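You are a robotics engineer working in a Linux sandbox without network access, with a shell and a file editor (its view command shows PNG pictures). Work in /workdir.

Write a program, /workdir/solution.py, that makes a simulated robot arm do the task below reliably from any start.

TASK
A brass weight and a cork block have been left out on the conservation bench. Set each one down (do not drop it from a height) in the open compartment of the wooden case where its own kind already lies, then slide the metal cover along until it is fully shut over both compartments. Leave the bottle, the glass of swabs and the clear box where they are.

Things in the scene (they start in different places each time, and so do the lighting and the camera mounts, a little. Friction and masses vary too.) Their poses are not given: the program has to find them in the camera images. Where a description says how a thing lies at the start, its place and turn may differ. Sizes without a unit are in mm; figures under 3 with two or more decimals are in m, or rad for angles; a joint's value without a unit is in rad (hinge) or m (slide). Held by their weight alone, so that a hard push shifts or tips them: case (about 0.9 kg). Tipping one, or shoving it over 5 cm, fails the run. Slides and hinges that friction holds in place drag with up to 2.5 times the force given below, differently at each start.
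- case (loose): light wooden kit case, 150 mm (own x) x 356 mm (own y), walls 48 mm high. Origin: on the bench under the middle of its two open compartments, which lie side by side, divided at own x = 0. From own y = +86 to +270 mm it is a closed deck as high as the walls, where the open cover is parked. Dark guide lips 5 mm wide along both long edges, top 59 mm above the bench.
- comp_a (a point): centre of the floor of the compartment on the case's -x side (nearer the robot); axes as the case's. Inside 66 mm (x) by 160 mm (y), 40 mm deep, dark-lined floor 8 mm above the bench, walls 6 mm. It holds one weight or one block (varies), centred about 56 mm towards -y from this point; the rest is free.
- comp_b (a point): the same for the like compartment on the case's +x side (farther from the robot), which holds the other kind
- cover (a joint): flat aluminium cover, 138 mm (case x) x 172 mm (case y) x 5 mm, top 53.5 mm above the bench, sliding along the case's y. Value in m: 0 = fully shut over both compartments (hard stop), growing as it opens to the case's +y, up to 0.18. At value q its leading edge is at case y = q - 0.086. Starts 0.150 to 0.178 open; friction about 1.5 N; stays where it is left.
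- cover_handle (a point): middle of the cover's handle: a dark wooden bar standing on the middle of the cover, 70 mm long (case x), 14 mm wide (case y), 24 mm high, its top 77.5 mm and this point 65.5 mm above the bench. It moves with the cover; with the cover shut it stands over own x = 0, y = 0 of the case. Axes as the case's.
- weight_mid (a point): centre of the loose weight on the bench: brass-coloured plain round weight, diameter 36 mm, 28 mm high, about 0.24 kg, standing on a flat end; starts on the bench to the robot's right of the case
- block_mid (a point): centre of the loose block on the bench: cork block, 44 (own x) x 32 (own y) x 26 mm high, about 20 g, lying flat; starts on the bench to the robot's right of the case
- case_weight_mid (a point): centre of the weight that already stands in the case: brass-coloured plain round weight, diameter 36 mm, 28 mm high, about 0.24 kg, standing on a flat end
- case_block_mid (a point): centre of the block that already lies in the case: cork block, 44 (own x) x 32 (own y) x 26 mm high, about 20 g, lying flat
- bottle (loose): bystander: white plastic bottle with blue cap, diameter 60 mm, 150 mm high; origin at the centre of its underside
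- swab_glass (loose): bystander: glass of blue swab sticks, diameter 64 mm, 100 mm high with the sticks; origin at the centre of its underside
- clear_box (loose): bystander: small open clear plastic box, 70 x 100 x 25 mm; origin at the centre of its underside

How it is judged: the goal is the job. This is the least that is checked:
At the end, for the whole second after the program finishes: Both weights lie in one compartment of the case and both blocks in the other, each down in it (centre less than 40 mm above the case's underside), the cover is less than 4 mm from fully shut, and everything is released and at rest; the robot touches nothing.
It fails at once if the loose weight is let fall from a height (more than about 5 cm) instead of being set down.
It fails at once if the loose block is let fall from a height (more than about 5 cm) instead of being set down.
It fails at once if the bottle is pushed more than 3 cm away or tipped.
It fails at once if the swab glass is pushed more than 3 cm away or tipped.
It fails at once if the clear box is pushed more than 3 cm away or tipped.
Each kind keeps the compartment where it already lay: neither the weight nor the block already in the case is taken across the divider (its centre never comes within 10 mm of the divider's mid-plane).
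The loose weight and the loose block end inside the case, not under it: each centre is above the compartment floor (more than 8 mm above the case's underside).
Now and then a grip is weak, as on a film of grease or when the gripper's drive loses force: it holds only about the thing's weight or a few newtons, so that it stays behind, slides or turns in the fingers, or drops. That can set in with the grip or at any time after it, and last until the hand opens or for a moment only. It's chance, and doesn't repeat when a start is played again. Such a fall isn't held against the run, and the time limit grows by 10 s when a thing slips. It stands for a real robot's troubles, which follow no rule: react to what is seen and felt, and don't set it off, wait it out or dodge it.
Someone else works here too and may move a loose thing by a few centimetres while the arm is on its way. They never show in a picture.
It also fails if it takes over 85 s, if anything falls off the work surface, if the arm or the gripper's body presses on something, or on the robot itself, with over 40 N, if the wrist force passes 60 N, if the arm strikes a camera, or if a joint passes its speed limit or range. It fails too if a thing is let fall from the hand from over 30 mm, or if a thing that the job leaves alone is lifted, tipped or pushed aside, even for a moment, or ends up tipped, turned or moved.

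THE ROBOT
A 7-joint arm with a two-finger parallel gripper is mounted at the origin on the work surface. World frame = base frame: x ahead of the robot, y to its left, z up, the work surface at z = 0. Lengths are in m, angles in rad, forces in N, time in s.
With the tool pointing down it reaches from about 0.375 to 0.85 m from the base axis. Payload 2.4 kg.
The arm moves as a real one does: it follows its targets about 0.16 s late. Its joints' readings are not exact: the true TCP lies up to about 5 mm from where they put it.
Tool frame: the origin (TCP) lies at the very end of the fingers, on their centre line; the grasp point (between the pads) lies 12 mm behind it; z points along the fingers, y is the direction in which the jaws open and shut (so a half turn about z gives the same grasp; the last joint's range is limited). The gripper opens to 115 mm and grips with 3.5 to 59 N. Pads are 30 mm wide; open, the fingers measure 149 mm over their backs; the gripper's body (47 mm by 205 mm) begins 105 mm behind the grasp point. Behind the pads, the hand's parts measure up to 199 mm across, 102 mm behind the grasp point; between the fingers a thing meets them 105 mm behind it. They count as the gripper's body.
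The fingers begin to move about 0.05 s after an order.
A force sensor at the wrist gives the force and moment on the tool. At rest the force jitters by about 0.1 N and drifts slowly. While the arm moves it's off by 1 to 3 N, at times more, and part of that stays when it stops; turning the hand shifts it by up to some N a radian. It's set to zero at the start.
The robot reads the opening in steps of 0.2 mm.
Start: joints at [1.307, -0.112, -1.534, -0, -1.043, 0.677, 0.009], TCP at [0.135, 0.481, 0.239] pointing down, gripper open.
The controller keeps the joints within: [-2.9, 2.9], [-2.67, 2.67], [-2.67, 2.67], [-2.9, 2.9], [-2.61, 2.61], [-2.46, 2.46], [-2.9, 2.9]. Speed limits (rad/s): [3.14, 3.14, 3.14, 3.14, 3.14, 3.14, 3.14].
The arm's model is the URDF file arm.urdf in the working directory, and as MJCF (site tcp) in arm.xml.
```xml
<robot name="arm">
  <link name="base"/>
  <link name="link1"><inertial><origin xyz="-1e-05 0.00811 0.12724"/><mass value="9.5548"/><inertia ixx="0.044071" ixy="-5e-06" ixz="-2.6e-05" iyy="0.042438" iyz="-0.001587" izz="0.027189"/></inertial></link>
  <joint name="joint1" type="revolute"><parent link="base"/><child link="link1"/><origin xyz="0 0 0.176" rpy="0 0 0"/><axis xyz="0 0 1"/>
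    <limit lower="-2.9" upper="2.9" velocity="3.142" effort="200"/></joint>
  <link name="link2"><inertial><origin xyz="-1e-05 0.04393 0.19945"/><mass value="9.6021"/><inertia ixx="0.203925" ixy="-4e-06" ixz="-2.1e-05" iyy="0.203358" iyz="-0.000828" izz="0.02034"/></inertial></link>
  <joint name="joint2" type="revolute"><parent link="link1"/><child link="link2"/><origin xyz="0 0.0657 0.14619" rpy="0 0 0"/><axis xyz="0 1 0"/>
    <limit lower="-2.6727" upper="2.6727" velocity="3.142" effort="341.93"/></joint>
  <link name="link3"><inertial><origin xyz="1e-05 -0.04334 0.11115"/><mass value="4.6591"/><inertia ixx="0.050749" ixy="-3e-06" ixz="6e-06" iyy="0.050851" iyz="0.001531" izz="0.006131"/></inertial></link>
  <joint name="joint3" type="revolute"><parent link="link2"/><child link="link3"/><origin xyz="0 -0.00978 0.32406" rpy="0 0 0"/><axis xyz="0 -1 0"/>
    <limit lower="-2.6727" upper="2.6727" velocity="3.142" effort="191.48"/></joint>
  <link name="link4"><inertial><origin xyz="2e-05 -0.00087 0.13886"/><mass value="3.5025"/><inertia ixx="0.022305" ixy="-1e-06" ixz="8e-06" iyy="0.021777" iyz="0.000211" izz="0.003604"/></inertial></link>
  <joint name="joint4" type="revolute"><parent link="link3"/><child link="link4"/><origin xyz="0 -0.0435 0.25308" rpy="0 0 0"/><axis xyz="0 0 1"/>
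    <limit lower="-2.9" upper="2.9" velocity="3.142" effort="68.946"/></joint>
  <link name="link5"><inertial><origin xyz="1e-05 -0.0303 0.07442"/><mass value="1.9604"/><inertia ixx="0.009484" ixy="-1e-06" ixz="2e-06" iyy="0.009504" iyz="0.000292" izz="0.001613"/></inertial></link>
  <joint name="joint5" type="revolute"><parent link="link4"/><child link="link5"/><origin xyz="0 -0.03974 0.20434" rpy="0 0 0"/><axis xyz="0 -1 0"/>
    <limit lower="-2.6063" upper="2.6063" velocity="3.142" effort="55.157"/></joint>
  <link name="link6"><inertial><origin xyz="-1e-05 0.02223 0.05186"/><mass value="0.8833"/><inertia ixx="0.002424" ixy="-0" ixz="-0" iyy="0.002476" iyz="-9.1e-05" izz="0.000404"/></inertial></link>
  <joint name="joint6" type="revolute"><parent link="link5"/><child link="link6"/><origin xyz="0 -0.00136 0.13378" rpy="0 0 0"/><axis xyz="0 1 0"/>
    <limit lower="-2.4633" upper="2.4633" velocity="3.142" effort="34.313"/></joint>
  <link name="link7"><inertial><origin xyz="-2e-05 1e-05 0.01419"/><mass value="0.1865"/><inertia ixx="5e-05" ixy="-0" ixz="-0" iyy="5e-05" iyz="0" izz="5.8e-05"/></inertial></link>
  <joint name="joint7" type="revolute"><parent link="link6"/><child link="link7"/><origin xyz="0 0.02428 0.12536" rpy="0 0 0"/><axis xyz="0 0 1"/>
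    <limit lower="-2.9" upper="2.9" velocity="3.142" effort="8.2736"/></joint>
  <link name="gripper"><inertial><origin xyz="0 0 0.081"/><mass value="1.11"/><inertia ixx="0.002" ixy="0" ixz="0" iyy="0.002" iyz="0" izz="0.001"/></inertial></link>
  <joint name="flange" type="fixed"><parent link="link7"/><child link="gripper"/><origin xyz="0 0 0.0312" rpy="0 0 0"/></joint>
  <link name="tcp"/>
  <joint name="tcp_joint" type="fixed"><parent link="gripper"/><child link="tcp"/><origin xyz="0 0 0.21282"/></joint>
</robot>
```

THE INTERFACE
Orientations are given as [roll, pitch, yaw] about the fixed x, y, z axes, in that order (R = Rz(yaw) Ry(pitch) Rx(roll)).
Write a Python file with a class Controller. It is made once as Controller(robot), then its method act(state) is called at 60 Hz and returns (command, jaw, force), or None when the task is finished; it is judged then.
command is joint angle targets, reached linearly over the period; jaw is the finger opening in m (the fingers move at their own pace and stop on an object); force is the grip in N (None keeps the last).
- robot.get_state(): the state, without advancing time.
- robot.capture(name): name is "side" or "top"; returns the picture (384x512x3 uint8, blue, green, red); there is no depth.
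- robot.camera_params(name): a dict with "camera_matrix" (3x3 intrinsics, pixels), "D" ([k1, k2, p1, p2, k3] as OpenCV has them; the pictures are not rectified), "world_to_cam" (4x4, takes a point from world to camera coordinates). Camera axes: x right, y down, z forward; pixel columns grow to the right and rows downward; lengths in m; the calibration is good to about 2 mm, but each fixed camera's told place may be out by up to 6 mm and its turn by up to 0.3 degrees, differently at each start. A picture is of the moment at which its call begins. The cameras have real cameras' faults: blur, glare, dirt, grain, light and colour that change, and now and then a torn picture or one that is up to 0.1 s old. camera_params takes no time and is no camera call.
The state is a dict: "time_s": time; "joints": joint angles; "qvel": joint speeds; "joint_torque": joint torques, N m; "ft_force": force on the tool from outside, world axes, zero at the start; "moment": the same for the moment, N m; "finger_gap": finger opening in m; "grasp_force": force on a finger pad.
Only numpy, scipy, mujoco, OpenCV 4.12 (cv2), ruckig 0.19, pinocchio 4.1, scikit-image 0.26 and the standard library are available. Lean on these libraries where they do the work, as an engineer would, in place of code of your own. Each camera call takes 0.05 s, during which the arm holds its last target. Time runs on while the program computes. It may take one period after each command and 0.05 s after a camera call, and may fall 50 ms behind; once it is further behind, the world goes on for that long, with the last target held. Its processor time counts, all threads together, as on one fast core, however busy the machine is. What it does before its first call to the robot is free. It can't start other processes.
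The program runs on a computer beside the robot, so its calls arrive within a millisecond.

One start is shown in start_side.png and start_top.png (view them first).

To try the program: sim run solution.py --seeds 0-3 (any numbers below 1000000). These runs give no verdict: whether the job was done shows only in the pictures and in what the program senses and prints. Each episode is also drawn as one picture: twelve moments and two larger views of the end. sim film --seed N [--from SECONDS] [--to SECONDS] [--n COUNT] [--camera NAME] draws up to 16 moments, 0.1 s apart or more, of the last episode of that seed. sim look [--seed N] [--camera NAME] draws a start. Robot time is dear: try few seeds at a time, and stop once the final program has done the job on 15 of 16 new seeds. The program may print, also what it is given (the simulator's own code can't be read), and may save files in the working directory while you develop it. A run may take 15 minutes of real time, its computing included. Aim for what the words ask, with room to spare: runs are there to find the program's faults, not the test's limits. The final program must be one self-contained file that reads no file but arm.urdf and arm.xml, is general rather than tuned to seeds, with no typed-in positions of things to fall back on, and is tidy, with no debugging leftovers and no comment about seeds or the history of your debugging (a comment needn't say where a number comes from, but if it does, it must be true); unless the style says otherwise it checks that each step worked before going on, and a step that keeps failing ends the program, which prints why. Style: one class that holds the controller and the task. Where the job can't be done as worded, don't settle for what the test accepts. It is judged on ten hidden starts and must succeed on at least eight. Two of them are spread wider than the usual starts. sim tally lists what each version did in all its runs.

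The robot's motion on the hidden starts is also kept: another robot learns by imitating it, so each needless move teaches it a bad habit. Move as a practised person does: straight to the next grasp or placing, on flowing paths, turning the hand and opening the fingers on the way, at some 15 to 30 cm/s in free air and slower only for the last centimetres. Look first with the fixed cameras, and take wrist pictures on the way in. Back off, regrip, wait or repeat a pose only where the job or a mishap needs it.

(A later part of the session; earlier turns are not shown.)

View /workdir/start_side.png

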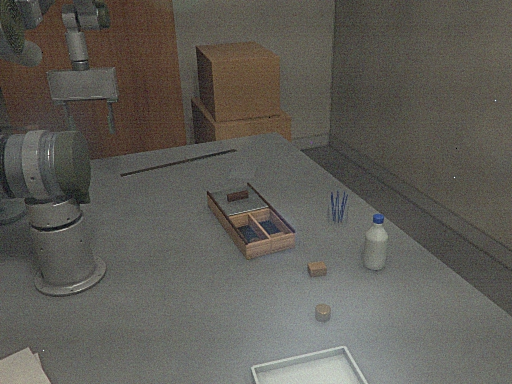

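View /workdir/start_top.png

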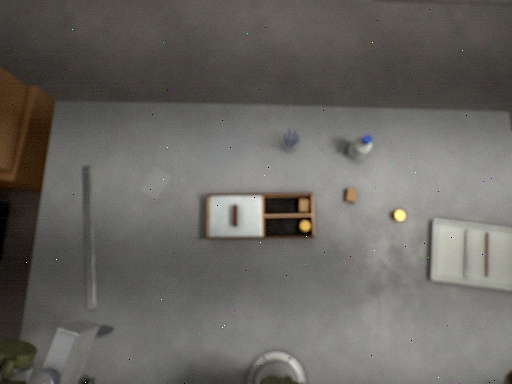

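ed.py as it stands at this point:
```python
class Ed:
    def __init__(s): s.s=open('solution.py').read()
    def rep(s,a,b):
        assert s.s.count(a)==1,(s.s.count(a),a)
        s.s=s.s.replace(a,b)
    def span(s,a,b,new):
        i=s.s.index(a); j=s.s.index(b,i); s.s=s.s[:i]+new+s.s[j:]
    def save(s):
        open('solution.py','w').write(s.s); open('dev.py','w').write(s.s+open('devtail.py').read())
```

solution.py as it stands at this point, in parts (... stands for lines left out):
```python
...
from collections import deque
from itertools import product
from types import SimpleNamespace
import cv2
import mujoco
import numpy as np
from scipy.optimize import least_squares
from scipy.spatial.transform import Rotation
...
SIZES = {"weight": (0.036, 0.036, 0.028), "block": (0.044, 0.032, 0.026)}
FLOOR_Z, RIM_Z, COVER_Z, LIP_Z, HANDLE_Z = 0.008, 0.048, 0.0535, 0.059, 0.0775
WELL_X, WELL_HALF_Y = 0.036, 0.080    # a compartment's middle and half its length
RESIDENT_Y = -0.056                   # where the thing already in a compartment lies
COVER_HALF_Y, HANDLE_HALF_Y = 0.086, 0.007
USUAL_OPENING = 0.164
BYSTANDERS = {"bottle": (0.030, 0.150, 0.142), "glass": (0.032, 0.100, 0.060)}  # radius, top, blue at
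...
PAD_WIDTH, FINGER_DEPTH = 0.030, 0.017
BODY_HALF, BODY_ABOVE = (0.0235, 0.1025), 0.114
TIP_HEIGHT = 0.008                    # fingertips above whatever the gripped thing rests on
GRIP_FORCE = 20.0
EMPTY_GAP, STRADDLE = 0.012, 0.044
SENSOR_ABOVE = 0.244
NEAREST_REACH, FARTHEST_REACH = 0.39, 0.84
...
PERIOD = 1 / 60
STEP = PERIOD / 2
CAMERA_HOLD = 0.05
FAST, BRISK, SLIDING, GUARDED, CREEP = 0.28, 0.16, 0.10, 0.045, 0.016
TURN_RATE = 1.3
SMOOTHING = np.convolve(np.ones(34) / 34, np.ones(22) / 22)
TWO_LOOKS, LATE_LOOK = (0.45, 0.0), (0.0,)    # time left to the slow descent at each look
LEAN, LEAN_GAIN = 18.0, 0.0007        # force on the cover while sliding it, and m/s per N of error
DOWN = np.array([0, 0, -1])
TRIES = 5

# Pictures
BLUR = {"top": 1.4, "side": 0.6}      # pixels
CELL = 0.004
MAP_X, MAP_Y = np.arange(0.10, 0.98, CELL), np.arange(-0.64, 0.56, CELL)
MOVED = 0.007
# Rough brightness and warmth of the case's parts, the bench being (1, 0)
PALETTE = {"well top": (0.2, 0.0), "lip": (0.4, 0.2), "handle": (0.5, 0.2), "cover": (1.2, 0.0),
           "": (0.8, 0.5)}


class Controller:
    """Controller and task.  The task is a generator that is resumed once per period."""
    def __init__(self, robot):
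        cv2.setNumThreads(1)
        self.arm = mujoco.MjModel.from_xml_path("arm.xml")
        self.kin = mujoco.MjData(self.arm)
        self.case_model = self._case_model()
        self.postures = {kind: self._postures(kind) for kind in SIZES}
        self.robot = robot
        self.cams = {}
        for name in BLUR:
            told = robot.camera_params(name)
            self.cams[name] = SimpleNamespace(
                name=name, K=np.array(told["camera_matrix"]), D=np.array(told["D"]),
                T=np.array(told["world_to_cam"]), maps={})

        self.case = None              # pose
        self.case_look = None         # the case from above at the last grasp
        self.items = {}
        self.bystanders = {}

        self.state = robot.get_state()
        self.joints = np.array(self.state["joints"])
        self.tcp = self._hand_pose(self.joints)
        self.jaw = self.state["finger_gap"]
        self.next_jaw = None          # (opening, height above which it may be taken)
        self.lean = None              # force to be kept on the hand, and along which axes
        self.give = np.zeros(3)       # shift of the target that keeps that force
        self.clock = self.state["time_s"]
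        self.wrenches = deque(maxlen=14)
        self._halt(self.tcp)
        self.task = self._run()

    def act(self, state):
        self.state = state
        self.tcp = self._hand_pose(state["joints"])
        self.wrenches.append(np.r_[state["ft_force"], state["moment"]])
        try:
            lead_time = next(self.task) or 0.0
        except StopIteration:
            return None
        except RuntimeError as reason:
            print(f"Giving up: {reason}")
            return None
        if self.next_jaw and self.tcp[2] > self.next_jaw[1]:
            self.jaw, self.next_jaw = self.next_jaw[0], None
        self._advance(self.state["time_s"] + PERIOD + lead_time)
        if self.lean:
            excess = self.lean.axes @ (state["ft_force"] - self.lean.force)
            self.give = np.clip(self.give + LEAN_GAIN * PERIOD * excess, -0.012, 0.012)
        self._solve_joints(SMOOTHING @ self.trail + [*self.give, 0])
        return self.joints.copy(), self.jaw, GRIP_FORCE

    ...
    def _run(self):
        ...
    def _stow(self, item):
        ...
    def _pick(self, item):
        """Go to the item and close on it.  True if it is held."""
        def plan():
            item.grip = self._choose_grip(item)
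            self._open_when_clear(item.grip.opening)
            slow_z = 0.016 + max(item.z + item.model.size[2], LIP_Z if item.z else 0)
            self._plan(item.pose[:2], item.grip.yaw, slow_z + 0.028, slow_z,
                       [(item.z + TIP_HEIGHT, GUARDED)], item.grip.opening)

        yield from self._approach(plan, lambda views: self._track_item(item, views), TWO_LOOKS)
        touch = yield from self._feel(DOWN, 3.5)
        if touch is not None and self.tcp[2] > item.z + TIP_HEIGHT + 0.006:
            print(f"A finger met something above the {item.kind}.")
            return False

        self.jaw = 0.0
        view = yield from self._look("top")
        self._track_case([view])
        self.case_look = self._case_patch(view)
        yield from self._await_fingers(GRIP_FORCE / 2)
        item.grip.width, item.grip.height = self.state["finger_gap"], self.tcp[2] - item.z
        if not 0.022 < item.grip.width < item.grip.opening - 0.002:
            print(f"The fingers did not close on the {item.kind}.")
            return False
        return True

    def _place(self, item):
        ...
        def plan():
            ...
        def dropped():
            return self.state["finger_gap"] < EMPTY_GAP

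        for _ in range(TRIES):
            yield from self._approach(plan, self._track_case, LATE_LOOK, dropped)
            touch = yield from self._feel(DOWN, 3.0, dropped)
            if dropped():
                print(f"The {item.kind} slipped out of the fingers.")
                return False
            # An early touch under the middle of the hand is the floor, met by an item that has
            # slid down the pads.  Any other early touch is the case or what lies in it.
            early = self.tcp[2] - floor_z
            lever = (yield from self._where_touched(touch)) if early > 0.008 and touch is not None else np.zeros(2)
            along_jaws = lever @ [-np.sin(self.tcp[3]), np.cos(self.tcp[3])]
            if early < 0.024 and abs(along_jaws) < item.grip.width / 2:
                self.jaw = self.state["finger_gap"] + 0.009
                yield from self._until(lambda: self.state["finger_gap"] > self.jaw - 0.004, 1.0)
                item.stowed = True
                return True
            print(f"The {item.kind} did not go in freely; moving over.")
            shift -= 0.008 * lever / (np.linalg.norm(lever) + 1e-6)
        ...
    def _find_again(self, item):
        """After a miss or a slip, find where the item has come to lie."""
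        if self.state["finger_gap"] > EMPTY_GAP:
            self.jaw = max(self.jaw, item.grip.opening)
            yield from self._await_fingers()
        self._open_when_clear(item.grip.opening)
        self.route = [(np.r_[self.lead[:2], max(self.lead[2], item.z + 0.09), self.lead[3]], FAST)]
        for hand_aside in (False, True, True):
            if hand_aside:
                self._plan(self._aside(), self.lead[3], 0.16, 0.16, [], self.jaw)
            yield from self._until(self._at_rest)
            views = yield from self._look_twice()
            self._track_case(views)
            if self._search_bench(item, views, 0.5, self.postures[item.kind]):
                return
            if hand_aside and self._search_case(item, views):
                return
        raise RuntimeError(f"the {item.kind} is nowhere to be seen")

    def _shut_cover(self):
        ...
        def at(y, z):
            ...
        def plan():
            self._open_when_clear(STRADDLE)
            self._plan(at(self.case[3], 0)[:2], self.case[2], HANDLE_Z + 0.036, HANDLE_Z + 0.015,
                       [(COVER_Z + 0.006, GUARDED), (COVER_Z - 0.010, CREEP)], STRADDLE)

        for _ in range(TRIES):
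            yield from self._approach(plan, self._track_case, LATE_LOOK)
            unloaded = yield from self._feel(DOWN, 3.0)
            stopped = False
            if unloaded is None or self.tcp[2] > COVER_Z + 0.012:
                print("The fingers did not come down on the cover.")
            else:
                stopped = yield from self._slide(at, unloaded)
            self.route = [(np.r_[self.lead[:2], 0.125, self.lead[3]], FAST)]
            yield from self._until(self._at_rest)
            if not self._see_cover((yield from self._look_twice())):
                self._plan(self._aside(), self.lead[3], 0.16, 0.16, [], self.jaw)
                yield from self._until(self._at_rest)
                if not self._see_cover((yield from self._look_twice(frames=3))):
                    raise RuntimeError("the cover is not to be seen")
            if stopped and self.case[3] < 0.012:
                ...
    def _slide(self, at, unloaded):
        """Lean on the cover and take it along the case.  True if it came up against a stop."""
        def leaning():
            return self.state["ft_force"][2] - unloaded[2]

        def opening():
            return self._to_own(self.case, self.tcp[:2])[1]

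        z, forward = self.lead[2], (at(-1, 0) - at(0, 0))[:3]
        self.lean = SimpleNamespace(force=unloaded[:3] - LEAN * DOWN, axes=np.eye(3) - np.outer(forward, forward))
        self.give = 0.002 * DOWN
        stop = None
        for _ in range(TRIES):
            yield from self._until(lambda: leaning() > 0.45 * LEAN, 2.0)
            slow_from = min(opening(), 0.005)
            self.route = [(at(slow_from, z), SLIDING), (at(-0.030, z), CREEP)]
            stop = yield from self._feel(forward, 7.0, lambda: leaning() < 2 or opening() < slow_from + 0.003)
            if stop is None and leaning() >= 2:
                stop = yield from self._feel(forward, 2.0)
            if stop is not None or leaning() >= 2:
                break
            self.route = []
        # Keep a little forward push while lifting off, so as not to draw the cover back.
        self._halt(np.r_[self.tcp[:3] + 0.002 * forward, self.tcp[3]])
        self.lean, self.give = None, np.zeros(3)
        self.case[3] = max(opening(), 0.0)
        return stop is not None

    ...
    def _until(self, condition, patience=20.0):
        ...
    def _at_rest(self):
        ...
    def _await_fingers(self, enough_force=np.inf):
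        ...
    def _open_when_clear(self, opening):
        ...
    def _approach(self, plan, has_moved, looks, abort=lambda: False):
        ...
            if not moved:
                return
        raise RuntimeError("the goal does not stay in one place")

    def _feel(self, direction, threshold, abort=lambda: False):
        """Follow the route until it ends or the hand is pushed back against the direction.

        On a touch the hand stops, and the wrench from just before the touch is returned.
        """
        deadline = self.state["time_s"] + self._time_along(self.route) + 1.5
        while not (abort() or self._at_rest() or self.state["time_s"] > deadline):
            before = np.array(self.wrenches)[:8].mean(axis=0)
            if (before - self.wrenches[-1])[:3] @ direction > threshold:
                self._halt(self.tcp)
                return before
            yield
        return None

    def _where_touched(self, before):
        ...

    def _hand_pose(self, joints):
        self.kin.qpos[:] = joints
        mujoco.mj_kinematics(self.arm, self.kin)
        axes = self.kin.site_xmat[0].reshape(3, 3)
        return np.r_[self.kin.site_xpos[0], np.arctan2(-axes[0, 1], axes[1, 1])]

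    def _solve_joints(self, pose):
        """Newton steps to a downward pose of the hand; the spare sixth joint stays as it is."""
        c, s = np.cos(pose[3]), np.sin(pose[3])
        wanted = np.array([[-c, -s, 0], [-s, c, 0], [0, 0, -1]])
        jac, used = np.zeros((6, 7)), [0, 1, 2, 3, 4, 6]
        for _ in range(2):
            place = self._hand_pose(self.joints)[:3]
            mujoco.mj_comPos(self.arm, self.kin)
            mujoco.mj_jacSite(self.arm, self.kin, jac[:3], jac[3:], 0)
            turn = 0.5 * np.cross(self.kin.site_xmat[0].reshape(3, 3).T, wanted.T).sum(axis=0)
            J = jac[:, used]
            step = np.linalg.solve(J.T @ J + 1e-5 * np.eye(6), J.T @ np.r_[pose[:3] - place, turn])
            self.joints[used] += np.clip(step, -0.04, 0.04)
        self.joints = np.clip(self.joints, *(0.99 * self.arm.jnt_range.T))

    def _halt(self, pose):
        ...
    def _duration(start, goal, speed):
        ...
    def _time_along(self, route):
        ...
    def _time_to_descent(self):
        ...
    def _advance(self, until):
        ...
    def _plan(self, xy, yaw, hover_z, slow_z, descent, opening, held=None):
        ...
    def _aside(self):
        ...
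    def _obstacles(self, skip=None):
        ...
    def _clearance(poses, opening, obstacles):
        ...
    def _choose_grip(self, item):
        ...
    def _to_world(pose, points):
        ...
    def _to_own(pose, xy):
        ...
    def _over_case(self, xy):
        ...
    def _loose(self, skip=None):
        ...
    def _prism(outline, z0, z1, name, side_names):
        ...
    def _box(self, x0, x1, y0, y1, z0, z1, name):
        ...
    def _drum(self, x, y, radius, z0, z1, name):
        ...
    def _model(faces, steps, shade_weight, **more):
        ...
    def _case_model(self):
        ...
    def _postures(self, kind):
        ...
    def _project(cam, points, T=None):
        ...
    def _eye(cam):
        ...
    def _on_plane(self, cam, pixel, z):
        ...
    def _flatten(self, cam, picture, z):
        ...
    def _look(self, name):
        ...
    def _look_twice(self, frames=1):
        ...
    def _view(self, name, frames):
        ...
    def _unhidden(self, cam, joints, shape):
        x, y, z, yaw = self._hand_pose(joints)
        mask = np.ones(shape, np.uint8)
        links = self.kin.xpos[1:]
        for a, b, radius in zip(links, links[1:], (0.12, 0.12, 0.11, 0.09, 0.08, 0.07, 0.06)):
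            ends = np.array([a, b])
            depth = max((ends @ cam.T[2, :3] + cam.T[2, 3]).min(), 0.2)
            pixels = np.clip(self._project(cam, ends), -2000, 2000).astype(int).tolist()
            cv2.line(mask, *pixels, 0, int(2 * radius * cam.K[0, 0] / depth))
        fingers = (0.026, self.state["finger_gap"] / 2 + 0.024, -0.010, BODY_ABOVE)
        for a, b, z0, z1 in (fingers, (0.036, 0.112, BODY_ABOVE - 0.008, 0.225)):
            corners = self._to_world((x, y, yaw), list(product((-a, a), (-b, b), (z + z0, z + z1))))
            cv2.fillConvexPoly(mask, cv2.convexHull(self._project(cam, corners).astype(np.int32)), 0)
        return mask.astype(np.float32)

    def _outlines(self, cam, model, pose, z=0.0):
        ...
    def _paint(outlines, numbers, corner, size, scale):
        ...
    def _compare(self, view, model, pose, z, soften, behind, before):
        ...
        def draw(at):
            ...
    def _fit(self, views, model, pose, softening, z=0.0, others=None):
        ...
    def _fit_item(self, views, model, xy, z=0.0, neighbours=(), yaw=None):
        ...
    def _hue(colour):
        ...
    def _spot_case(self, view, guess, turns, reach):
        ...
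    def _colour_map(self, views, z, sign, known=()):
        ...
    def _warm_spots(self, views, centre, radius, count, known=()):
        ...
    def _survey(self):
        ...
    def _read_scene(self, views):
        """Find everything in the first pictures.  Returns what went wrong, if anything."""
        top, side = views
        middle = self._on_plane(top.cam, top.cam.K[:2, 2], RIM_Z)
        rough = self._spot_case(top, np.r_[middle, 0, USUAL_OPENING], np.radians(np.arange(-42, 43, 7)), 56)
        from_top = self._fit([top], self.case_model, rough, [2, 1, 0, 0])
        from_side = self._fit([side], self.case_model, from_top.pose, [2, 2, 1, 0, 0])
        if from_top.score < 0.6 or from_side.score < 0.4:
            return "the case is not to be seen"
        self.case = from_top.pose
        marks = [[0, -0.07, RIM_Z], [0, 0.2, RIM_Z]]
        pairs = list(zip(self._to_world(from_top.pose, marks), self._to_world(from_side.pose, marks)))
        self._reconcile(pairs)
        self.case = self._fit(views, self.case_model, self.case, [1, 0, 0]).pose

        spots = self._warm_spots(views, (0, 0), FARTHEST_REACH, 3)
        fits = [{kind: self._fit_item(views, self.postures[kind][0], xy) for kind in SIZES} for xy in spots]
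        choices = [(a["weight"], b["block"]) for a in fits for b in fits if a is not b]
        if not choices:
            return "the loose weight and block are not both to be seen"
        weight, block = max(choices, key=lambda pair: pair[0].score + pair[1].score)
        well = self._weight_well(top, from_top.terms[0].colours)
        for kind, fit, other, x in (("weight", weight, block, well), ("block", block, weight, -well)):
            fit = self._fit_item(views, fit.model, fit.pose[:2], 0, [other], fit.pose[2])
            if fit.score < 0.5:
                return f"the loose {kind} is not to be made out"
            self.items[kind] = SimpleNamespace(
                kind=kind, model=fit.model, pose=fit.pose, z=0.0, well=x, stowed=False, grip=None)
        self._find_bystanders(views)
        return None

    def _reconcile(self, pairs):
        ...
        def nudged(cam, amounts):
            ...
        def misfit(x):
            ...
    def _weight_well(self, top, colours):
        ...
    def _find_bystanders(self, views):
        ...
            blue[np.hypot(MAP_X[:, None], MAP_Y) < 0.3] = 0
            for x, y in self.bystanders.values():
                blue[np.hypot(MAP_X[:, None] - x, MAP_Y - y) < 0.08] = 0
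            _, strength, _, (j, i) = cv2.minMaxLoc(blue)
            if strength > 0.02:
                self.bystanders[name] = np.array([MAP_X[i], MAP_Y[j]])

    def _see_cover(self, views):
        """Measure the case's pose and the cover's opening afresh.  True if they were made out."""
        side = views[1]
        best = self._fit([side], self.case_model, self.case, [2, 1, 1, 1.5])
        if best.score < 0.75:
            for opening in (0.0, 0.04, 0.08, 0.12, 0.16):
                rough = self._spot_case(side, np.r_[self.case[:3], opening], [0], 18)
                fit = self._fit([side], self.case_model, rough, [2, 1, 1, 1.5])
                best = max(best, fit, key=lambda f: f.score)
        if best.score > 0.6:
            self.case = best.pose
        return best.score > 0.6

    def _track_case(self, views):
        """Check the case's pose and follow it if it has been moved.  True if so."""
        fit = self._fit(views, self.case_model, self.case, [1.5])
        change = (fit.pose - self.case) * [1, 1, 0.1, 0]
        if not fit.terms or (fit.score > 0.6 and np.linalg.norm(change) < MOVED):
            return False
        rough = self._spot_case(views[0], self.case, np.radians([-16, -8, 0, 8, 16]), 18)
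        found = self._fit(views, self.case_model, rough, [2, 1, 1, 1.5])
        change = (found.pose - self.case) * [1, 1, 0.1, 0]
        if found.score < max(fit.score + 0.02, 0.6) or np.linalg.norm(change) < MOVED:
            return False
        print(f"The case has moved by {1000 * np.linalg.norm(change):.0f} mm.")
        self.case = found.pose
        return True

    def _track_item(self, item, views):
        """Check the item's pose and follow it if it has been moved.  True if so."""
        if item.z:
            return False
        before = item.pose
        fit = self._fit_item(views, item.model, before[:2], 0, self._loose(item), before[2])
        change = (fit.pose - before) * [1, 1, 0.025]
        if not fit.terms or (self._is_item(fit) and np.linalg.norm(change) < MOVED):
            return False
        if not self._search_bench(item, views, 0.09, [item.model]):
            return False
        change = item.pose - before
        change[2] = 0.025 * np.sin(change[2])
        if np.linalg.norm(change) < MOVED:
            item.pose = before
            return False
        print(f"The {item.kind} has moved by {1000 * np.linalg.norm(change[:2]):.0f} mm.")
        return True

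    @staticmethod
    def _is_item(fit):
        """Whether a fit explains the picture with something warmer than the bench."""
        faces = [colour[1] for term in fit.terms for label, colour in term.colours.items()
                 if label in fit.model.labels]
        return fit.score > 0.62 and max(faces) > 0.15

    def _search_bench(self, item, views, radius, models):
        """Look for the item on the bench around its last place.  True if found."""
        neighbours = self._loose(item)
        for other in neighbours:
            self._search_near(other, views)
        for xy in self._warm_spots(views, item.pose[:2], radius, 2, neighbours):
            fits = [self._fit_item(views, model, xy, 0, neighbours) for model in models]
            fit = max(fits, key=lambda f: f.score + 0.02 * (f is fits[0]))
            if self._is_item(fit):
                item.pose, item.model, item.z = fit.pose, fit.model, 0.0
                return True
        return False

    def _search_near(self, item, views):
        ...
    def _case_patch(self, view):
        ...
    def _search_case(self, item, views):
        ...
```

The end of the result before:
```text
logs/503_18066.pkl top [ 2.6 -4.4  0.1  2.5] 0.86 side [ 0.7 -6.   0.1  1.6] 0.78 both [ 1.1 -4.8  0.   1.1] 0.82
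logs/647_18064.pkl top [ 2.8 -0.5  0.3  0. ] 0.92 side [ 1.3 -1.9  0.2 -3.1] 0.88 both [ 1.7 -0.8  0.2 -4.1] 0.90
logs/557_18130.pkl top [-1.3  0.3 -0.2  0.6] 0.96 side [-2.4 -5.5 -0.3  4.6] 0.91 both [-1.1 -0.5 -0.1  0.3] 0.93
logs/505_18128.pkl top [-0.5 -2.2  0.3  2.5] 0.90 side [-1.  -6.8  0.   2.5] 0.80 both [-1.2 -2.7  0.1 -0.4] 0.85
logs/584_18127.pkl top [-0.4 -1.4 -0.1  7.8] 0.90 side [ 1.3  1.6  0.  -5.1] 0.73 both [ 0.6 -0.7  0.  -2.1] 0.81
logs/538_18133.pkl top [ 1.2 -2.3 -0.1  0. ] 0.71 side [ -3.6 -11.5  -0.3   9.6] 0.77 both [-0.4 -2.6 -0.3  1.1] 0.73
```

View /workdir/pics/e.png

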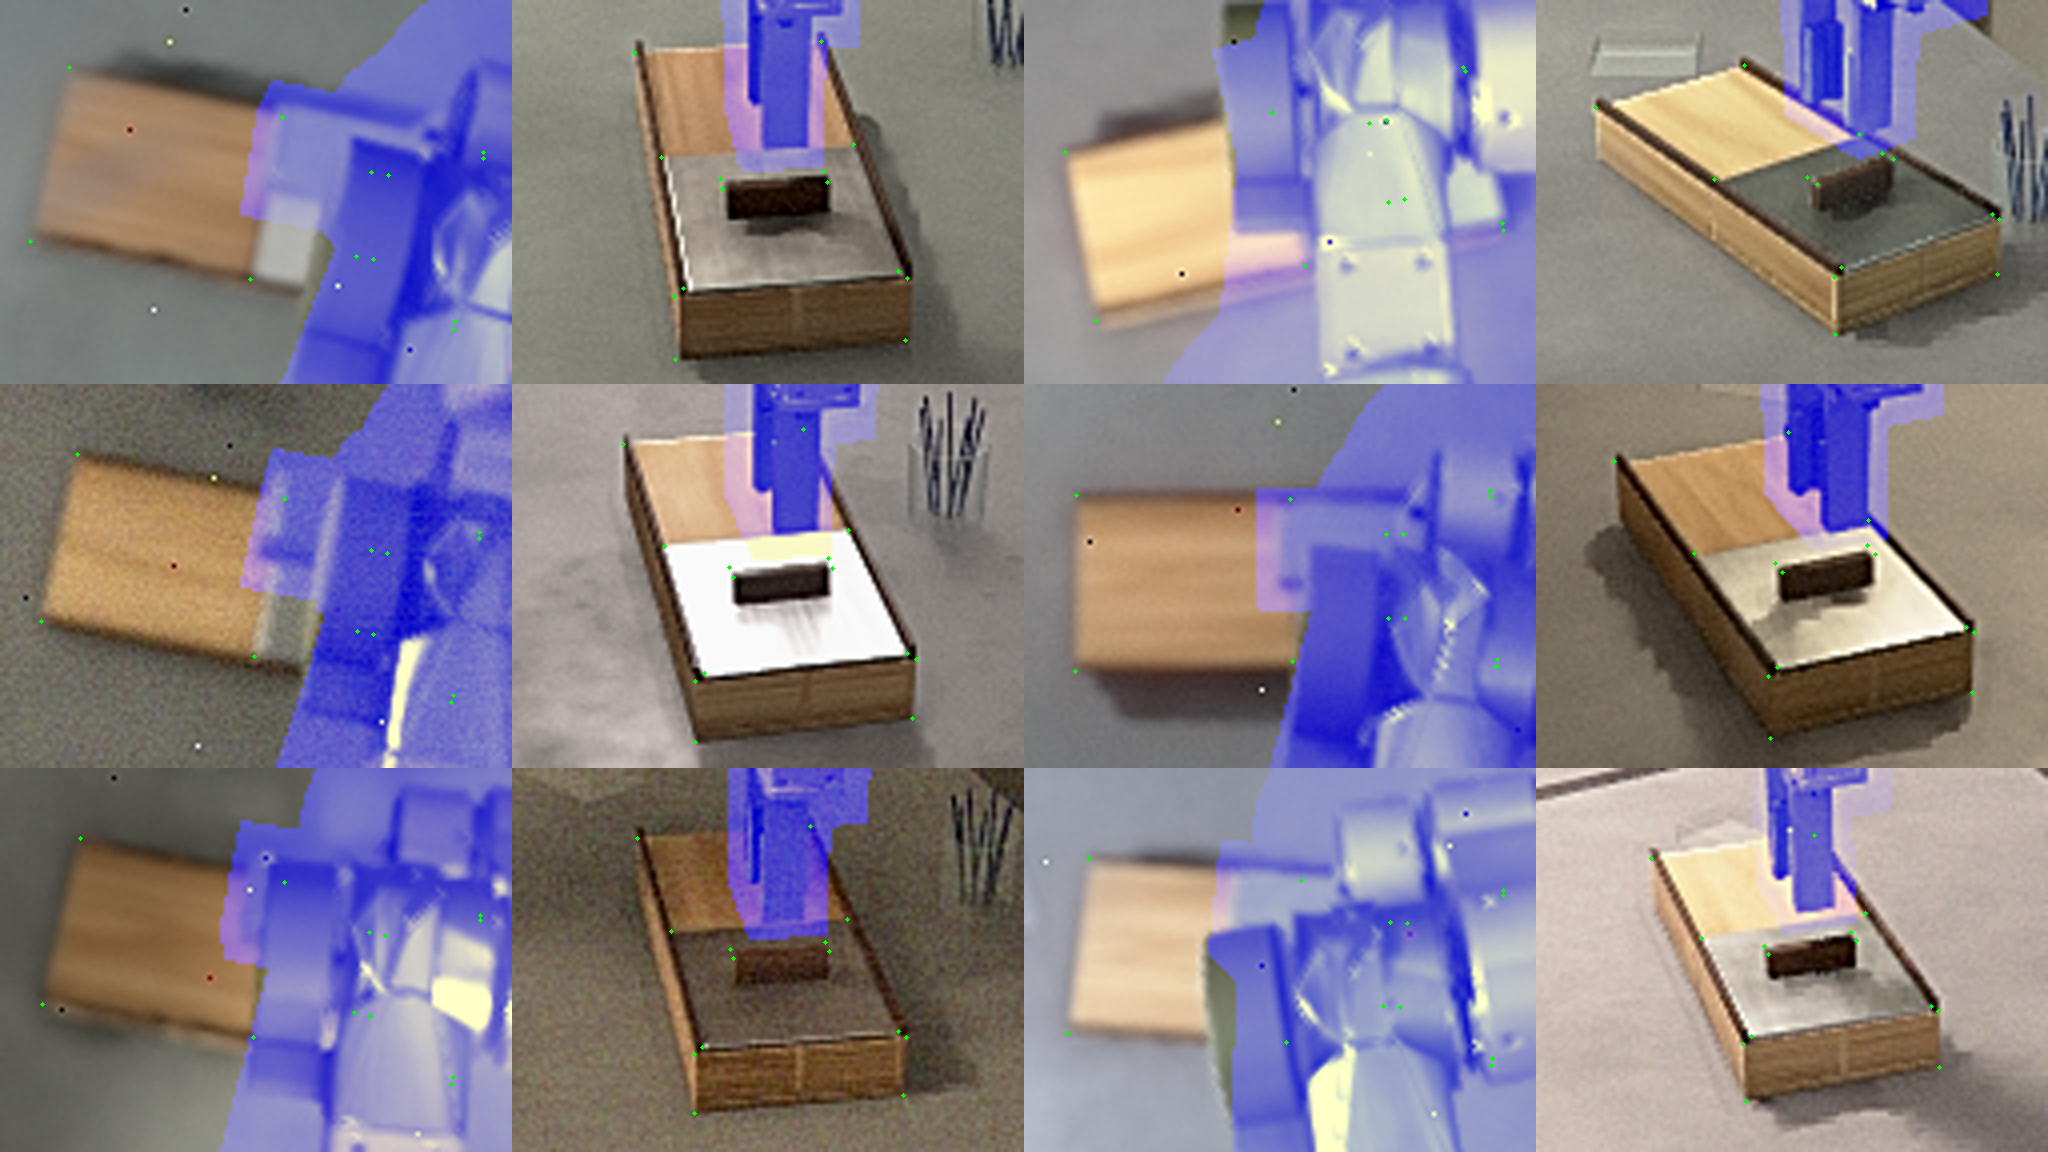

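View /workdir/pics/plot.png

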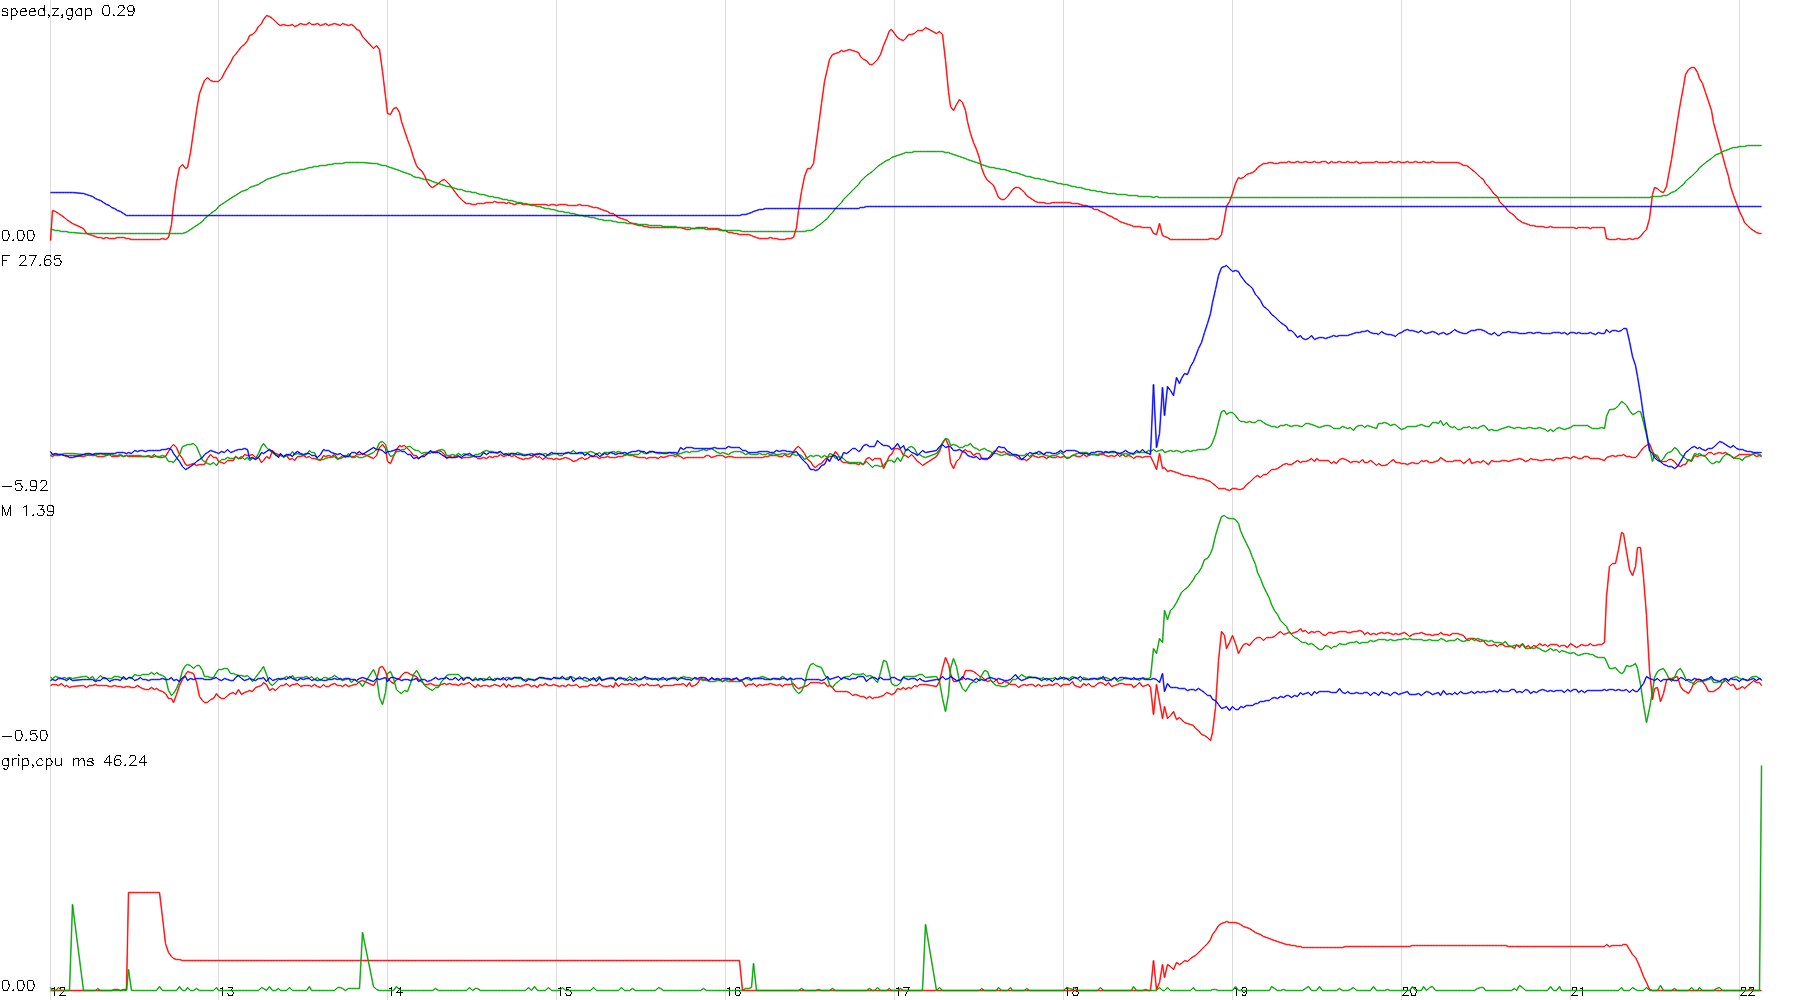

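```bash
cd /workdir; python3 - <<'E'
from ed import Ed
e=Ed()
e.rep("(0.12, 0.12, 0.11, 0.09, 0.08, 0.07, 0.06)","(0.12, 0.12, 0.11, 0.09, 0.11, 0.07, 0.06)")
e.span("    def _see_cover(self","    def _track_case(self",'''    def _see_cover(self, views):
        """Measure the case's pose and the cover's opening afresh.  True if they were made out."""
        best = self._fit(views, self.case_model, self.case, [2, 1, 0, 0])
        if best.score < 0.7:
            for opening in (0.0, 0.04, 0.08, 0.12, 0.16):
                rough = self._spot_case(views[1], np.r_[self.case[:3], opening], [0], 18)
                fit = self._fit(views, self.case_model, rough, [2, 1, 0, 0])
                best = max(best, fit, key=lambda f: f.score)
        if best.score > 0.55:
            self.case = best.pose
        return best.score > 0.55

''')
e.rep("self.case[3] < 0.012:","self.case[3] < 0.010:")
e.rep("""            return self.state["ft_force"][2] - unloaded[2]
""","""            return np.mean([wrench[2] for wrench in self.wrenches][-5:]) - unloaded[2]
""")
e.rep("leaning() > 0.45 * LEAN","leaning() > LEAN / 3")
e.rep("""        self.case_look = self._case_patch(view)
""","""        if not item.z:
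            self._remember_case(view)
""")
e.rep("""        if not 0.022 < item.grip.width < item.grip.opening - 0.002:
""","""        if np.abs(np.subtract(SIZES[item.kind], item.grip.width)).min() > 0.0025:
""")
e.rep("""            if dropped():
                print""","""            if dropped():
                if self._over_case(self.tcp[:2]) and self.tcp[2] < 0.07:
                    self._halt(self.tcp)
                print""")
e.rep("""                item.stowed = True
""","""                item.stowed = True
                spot = self._to_own(self.case, self.tcp[:2])
                self.case_look.seen[np.linalg.norm(CASE_GRID - spot, axis=2) < 0.028] = 0
""")
e.rep("MOVED = 0.007\n","""CASE_GRID = np.dstack(np.meshgrid(np.arange(-0.08, 0.081, 0.002), np.arange(-0.09, 0.275, 0.002),
                                  indexing="ij"))
MOVED = 0.007
""")
e.rep("""        self._find_bystanders(views)
""","""        self._find_bystanders(views)
        self.case_look = self._case_patch(top)
""")
e.rep("# the case from above at the last grasp","# how the case looked from above before the item was lifted")
e.rep("self._search_bench(item, views, 0.5, self.postures[item.kind])","self._search_bench(item, views, after_fall=True)")
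e.rep("self._search_bench(item, views, 0.09, [item.model])","self._search_bench(item, views, after_fall=False)")
i=e.s.index("    def _search_bench(self")
e.s=e.s[:i]+'''    def _search_bench(self, item, views, after_fall):
        """Look for the item on the bench around its last place.  True if found."""
        neighbours = self._loose(item)
        models = self.postures[item.kind] if after_fall else [item.model]
        for other in neighbours:
            fit = self._fit_item(views, other.model, other.pose[:2], yaw=other.pose[2])
            if self._is_item(fit):
                other.pose = fit.pose
        for xy in self._warm_spots(views, item.pose[:2], 0.6 if after_fall else 0.09, 2, neighbours):
            fits = [self._fit_item(views, model, xy, 0, neighbours) for model in models]
            fit = max(fits, key=lambda f: f.score + 0.02 * (f is fits[0]))
            if after_fall and neighbours:
                rival = self._fit_item(views, neighbours[0].model, xy)
                if rival.score > fit.score + 0.05:
                    neighbours[0].pose = rival.pose
                    continue
            if self._is_item(fit):
                item.pose, item.model, item.z = fit.pose, fit.model, 0.0
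                return True
        return False

    def _case_patch(self, view):
        """The warmth of the case from above, over CASE_GRID in its own frame."""
        points = self._to_world(self.case, np.dstack([CASE_GRID, np.full(CASE_GRID.shape[:2], 0.04)]))
        pixels = self._project(view.cam, points).astype(np.float32)
        return SimpleNamespace(warmth=cv2.remap(view.image[..., 1], pixels, None, cv2.INTER_LINEAR),
                               seen=cv2.remap(view.seen, pixels, None, cv2.INTER_NEAREST))

    def _remember_case(self, view):
        now = self._case_patch(view)
        visible = now.seen > 0
        self.case_look.warmth[visible], self.case_look.seen[visible] = now.warmth[visible], 1

    def _search_case(self, item, views):
        """Look for the item in or on the case, by what is new there.  True if found."""
        now, then = self._case_patch(views[0]), self.case_look
        new = cv2.GaussianBlur((now.warmth - then.warmth) * now.seen * then.seen, (0, 0), 5)
        _, strength, _, (j, i) = cv2.minMaxLoc(new)
        if strength < 0.08:
            return False
        model = self.postures[item.kind][0]
        xy = self._to_world(self.case, [*CASE_GRID[i, j], 0])[:2]
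        xy = self._fit_item(views[:1], model, xy, 0.02).pose[:2]
        x, y = self._to_own(self.case, xy)
        if y > self.case[3] - COVER_HALF_Y:
            z = COVER_Z
        elif abs(abs(x) - WELL_X) > 0.02 or y < -0.068:
            z = RIM_Z
        elif y < RESIDENT_Y + 0.030:
            z = FLOOR_Z + SIZES[item.kind][2]
        else:
            z = FLOOR_Z
        item.pose, item.model, item.z = self._fit_item(views[:1], model, xy, z).pose, model, z
        item.stowed = z == FLOOR_Z and x * item.well > 0
        if item.stowed:
            self._remember_case(views[0])
        return True
'''
e.save()
E
cat >> devtail.py <<'E'
    def _find_again(s,it):
        yield from super()._find_again(it)
        print('found',it.kind,'own',s._to_own(s.case,it.pose[:2])*1e3,'yaw %.0f'%np.degrees(it.pose[2]),'z',it.z,it.model.size,'stowed',it.stowed)
    def _where_touched(s,b):
        r=yield from super()._where_touched(b); print('lever',r*1e3); return r
E
cat > injA.py <<'E'

_B2=Controller
class Controller(_B2):
    # wrong beliefs: case moved (weight); unnoticed offset (block)
    def _place(s,it):
        if it.kind=='weight':
            s.case=s.case+[.025,-.02,.1,0]; print('INJ case belief')
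            return (yield from super()._place(it))
        true=s.case.copy(); s.case=s.case+OFF; s._track_case=lambda v:False
        r=yield from super()._place(it)
        del s._track_case; s.case=true
        return r
E
(cat solution.py devtail.py; echo "OFF=np.array([.018,0,0,0])"; cat injA.py) > ia.py
(cat solution.py devtail.py; echo "OFF=np.array([0,-.032,0,0])"; cat injA.py) > ib.py
sim run ia.py --seeds 6-6 | cut -c1-190;sim run ib.py --seeds 7-7 | cut -c1-190
```

```text
seed 6: ran (26.7 s, 0.48 s of it while the program computed)
  peaks (forces smoothed over 0.04 s; joint_speed as a share of its limit): {'wrist_N': 26.92, 'joint_speed': 0.2}
  printed:
    0.32 None [507.6  49.6  -2.9 176. ] [array([ 519.2, -262. ,    0. ]), array([ 516.4, -167.6,  -34.7])] [array([640., -76.]), array([780.,  68.])]
    5.16 feel 3.5 tcp [ 518.8 -262.2    9.9] own [  26.9 -310.9] gap 66.1 False
    5.51 INJ case belief
    7.04 The case has moved by 35 mm.
    7.70 feel 3.0 tcp [486.9  64.2  98.2] own [-21.7  11.3] gap 35.5 [ 1.8 -2.3 -3. ]
    7.80 lever [  1.2 -73.2]
    7.80 The weight did not go in freely; moving over.
    10.03 feel 3.0 tcp [473.3  82.9  16. ] own [-36.5  29. ] gap 35.5 [ 0.6 -1.7 -2.6]
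    12.70 feel 3.5 tcp [ 516.1 -167.7    9.9] own [  22.3 -218.3] gap 62.0 False
    14.88 feel 3.0 tcp [564.   67.9  66.6] own [37.  18.8] gap 31.8 [ 1.1 -1.8 -0.5]
    14.98 lever [22.9 -2.7]
    14.98 The block did not go in freely; moving over.
    16.22 feel 3.0 tcp [555.3  70.2  55.2] own [28.2 20.5] gap 31.8 [ 0.4 -1.8 -0.1]
    16.32 lever [25.8  6.1]
    16.32 The block did not go in freely; moving over.
    18.73 feel 3.0 tcp [547.6  68.4  16.1] own [20.6 18.2] gap 31.8 [ 0.7 -1.8 -0.4]
    21.23 feel 3.0 tcp [518.9 220.8  55.5] own [  0.2 169.6] gap 43.9 [ 0.7 -2.1 -0.4]
    23.45 feel 7.0 tcp [509.2  59.3  55.4] own [0.8 7.8] gap 43.9 False
    24.43 feel 2.0 tcp [508.2  43.4  55.4] own [ 0.8 -8.1] gap 43.9 [ 0.6  0.  17.5]
    25.40 cover seen True [506.8  50.8  -3.3   0.7]
    25.40 Done: weight and block are in the case and the cover is shut.
    /workdir/logs/506_18277.pkl
seed 6 drawn, picture: /workdir/pics/film_34_6.png
1 run
seed 7: ran (26.52 s, 0.57 s of it while the program computed)
  peaks (forces smoothed over 0.04 s; joint_speed as a share of its limit): {'wrist_N': 28.15, 'joint_speed': 0.26}
  printed:
    0.32 None [629.3 -84.7  -6.9 157. ] [array([ 578.1, -240.3,    0. ]), array([ 453.7, -269.5,  -15.4])] [array([ 788., -212.]), array([888., -64.])]
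    5.19 feel 3.5 tcp [ 577.7 -240.5   10. ] own [ -32.5 -160.9] gap 66.1 False
    5.54 INJ case belief
    6.67 The case has moved by 35 mm.
    7.31 feel 3.0 tcp [609.8 -77.   97.4] own [-18.4   5.8] gap 35.3 [-0.1 -1.7 -3.9]
    7.41 lever [-90.6  -4.1]
    7.41 The weight did not go in freely; moving over.
    9.59 feel 3.0 tcp [602.1 -63.3  16.2] own [-27.8  18.5] gap 35.3 [-0.7 -1.4 -2.9]
    12.24 feel 3.5 tcp [ 453.4 -269.4   10.2] own [-149.4 -204.6] gap 62.0 False
    15.16 feel 3.0 tcp [ 665.1 -105.5   35.9] own [36.  16.3] gap 31.8 [-0.4 -1.5 -0.5]
    15.26 lever [ -1.1 -36.2]
    15.26 The block did not go in freely; moving over.
    15.94 feel 3.0 tcp [ 666.  -105.4   76.1] own [36.9 16.5] gap 31.8 [-0.7 -1.3 -2.5]
    16.04 lever [ 38.7 -21.6]
    16.04 The block did not go in freely; moving over.
    16.66 feel 3.0 tcp [ 663.4 -100.4   93.2] own [33.7 21.1] gap 31.8 [-0.3 -1.3 -1. ]
    16.76 lever [-15.3  -1.9]
    16.76 The block did not go in freely; moving over.
    18.89 feel 3.0 tcp [666.5 -92.8  16.6] own [35.8 29. ] gap 31.8 [-0.5 -1.4 -0.6]
    21.41 feel 3.0 tcp [647.4  72.2  55.8] own [  0.1 158.6] gap 43.9 [-0.5 -1.5 -0.4]
    23.59 feel 7.0 tcp [628.5 -77.5  55.6] own [0.2 7.8] gap 43.9 False
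    24.07 feel 2.0 tcp [627.5 -84.9  55.7] own [0.2 0.2] gap 43.9 [-0.6  2.4 17.3]
    25.14 cover seen True [625.6 -86.7  -6.6   0.6]
    25.14 Done: weight and block are in the case and the cover is shut.
    /workdir/logs/625_18298.pkl
seed 7 drawn, picture: /workdir/pics/film_35_7.png
1 run
```

```bash
cd /workdir; python3 - <<'E'
from ed import Ed
e=Ed()
e.rep("""            if (before - self.wrenches[-1])[:3] @ direction > threshold:
""","""            shaken = self.lean is None and max(self.speeds) > 1.6 * GUARDED
            if (before - self.wrenches[-1])[:3] @ direction > threshold + 6.0 * shaken:
""")
e.rep("""        On a touch the hand stops, and the wrench from just before the touch is returned.
""","""        On a touch the hand stops, and the wrench from just before the touch is returned.
        Just after a quick move the sensor is shaken, and it takes a harder push.
""")
e.rep("""        self.state = state
        self.tcp = self._hand_pose(state["joints"])
""","""        self.state = state
        self.tcp = self._hand_pose(state["joints"])
        self.speeds.append(np.linalg.norm(self._jacobian()[:3] @ state["qvel"]))
""")
e.rep("""        self.wrenches = deque(maxlen=14)
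""","""        self.wrenches, self.speeds = deque(maxlen=14), deque(maxlen=14)
""")
e.rep("""    def _solve_joints(self""",'''    def _jacobian(self):
        """Of the TCP, at the joints last given to _hand_pose."""
        jacobian = np.zeros((6, 7))
        mujoco.mj_comPos(self.arm, self.kin)
        mujoco.mj_jacSite(self.arm, self.kin, jacobian[:3], jacobian[3:], 0)
        return jacobian

    def _solve_joints(self''')
e.rep("jac, used = np.zeros((6, 7)), [0, 1, 2, 3, 4, 6]","used = [0, 1, 2, 3, 4, 6]")
e.rep("""            mujoco.mj_comPos(self.arm, self.kin)
            mujoco.mj_jacSite(self.arm, self.kin, jac[:3], jac[3:], 0)
""","")
e.rep("J = jac[:, used]","J = self._jacobian()[:, used]")
e.span("            slow_from = min(opening()","            if stop is not None or","""            start = opening()
            self.route = [(at(min(start, 0.005), z), SLIDING), (at(-0.030, z), CREEP)]
            yield from self._until(lambda: opening() < start - min(max(start / 2, 0.002), 0.02), 1.0)
            stop = yield from self._feel(forward, 2.2, lambda: leaning() < 2)
""")
e.rep("""mm.")
        self.case = found.pose
""","""mm.")
        self.case[:3] = found.pose[:3]
""")
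e.save()
E
cat > injC.py <<'E'

_B2=Controller
class Controller(_B2):
    # leave each item somewhere awkward, from a small height, then act as if it had slipped
    def _place(s,it):
        if it.kind not in DROP: return (yield from super()._place(it))
        side,y,z=DROP.pop(it.kind); print('INJ drop',it.kind,side*it.well,y,z)
        s._plan(s._to_world(s.case,[side*it.well,y,0])[:2],s.case[2]+.15,.1,z+.012,[(z+.008,GUARDED)],.04,it)
        yield from s._until(s._at_rest)
        s.jaw=.05
        yield from s._await_fingers()
        return False
E
(cat solution.py devtail.py; echo "DROP={'weight':(-1,.02,.02),'block':(1,.02,.03)}"; cat injC.py) > ia.py
(cat solution.py devtail.py; echo "DROP={'weight':(1,-.05,.055),'block':(1,-.045,.055)}"; cat injC.py) > ib.py
sim run ia.py --seeds 8-8 | cut -c1-190;sim run ib.py --seeds 9-9 | cut -c1-190
```

```text
seed 8: ran (37.01 s, 0.68 s of it while the program computed)
  peaks (forces smoothed over 0.04 s; joint_speed as a share of its limit): {'wrist_N': 28.01, 'joint_speed': 0.24}; upsets: ['weight was moved 16 mm at 3.4 s']
  printed:
    0.32 None [523.8  14.8   7.1 174.8] [array([ 488.2, -196.3,    0. ]), array([ 533.6, -349.1,  -34.2])] [array([ 732., -116.]), array([788.,  12.])]
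    3.83 The weight has moved by 14 mm.
    5.38 feel 3.5 tcp [ 496.9 -185.7    9.9] own [ -51.3 -195.7] gap 66.1 False
    5.72 INJ drop weight 0.036 0.02 0.02
    11.79 found weight own [37.1 21.1] yaw 0 z 0.008 (0.036, 0.036, 0.028) stowed False
    15.38 feel 3.5 tcp [557.9  40.3  17.8] own [37.  21.2] gap 56.0 False
    18.30 feel 3.0 tcp [485.6  31.1  16.1] own [-35.9  20.9] gap 35.5 [-0.8  2.3 -2.4]
    21.42 feel 3.5 tcp [ 533.5 -349.2   10.1] own [ -35.  -362.4] gap 62.0 False
    21.77 INJ drop block 0.036 0.02 0.03
    28.28 found block own [34.8 16.3] yaw 14 z 0.008 (0.044, 0.032, 0.026) stowed True
    31.95 feel 3.0 tcp [502.4 188.5  55.5] own [  0.  175.1] gap 43.9 [-0.8  2.2 -0.6]
    34.63 feel 2.2 tcp [523.4  15.5  55.4] own [-0.3  0.8] gap 43.9 [-0.6  5.4 19.5]
    35.65 cover seen True [524.   15.1   6.9  -3.6]
    35.65 Done: weight and block are in the case and the cover is shut.
    /workdir/logs/523_18365.pkl
seed 8 drawn, picture: /workdir/pics/film_36_8.png
1 run
seed 9: ran (28.84 s, 0.76 s of it while the program computed)
  peaks (forces smoothed over 0.04 s; joint_speed as a share of its limit): {'wrist_N': 27.68, 'joint_speed': 0.37}; upsets: ['weight was moved 22 mm at 3.9 s']
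  printed:
    0.32 None [513.3  31.3   7.2 170. ] [array([ 600.6, -278.6,    0. ]), array([ 528.9, -325.1,  -25.1])] [array([ 728., -200.]), array([800., -68.])]
    4.32 The weight has moved by 22 mm.
    5.90 feel 3.5 tcp [ 580.8 -289.     9.9] own [  27.1 -326.2] gap 66.1 False
    6.25 INJ drop weight -0.036 -0.05 0.055
    11.77 found weight own [-42.4  21.2] yaw 0 z 0.008 (0.036, 0.036, 0.028) stowed True
    14.03 feel 3.5 tcp [ 528.7 -325.4   10.2] own [ -29.1 -355.9] gap 62.0 False
    14.38 INJ drop block 0.036 -0.045 0.055
    20.17 found block own [37.4 -1.3] yaw 34 z 0.008 (0.044, 0.032, 0.026) stowed True
    23.82 feel 3.0 tcp [492.3 199.9  55.5] own [  0.2 169.9] gap 43.9 [-1.1 -1.2 -0.7]
    26.45 feel 2.2 tcp [512.   31.   55.4] own [-1.3 -0.1] gap 43.9 [-1.8  1.  15. ]
    27.47 cover seen True [512.   30.8   6.9  -1.2]
    27.47 Done: weight and block are in the case and the cover is shut.
    /workdir/logs/512_18387.pkl
seed 9 drawn, picture: /workdir/pics/film_37_9.png
1 run
```

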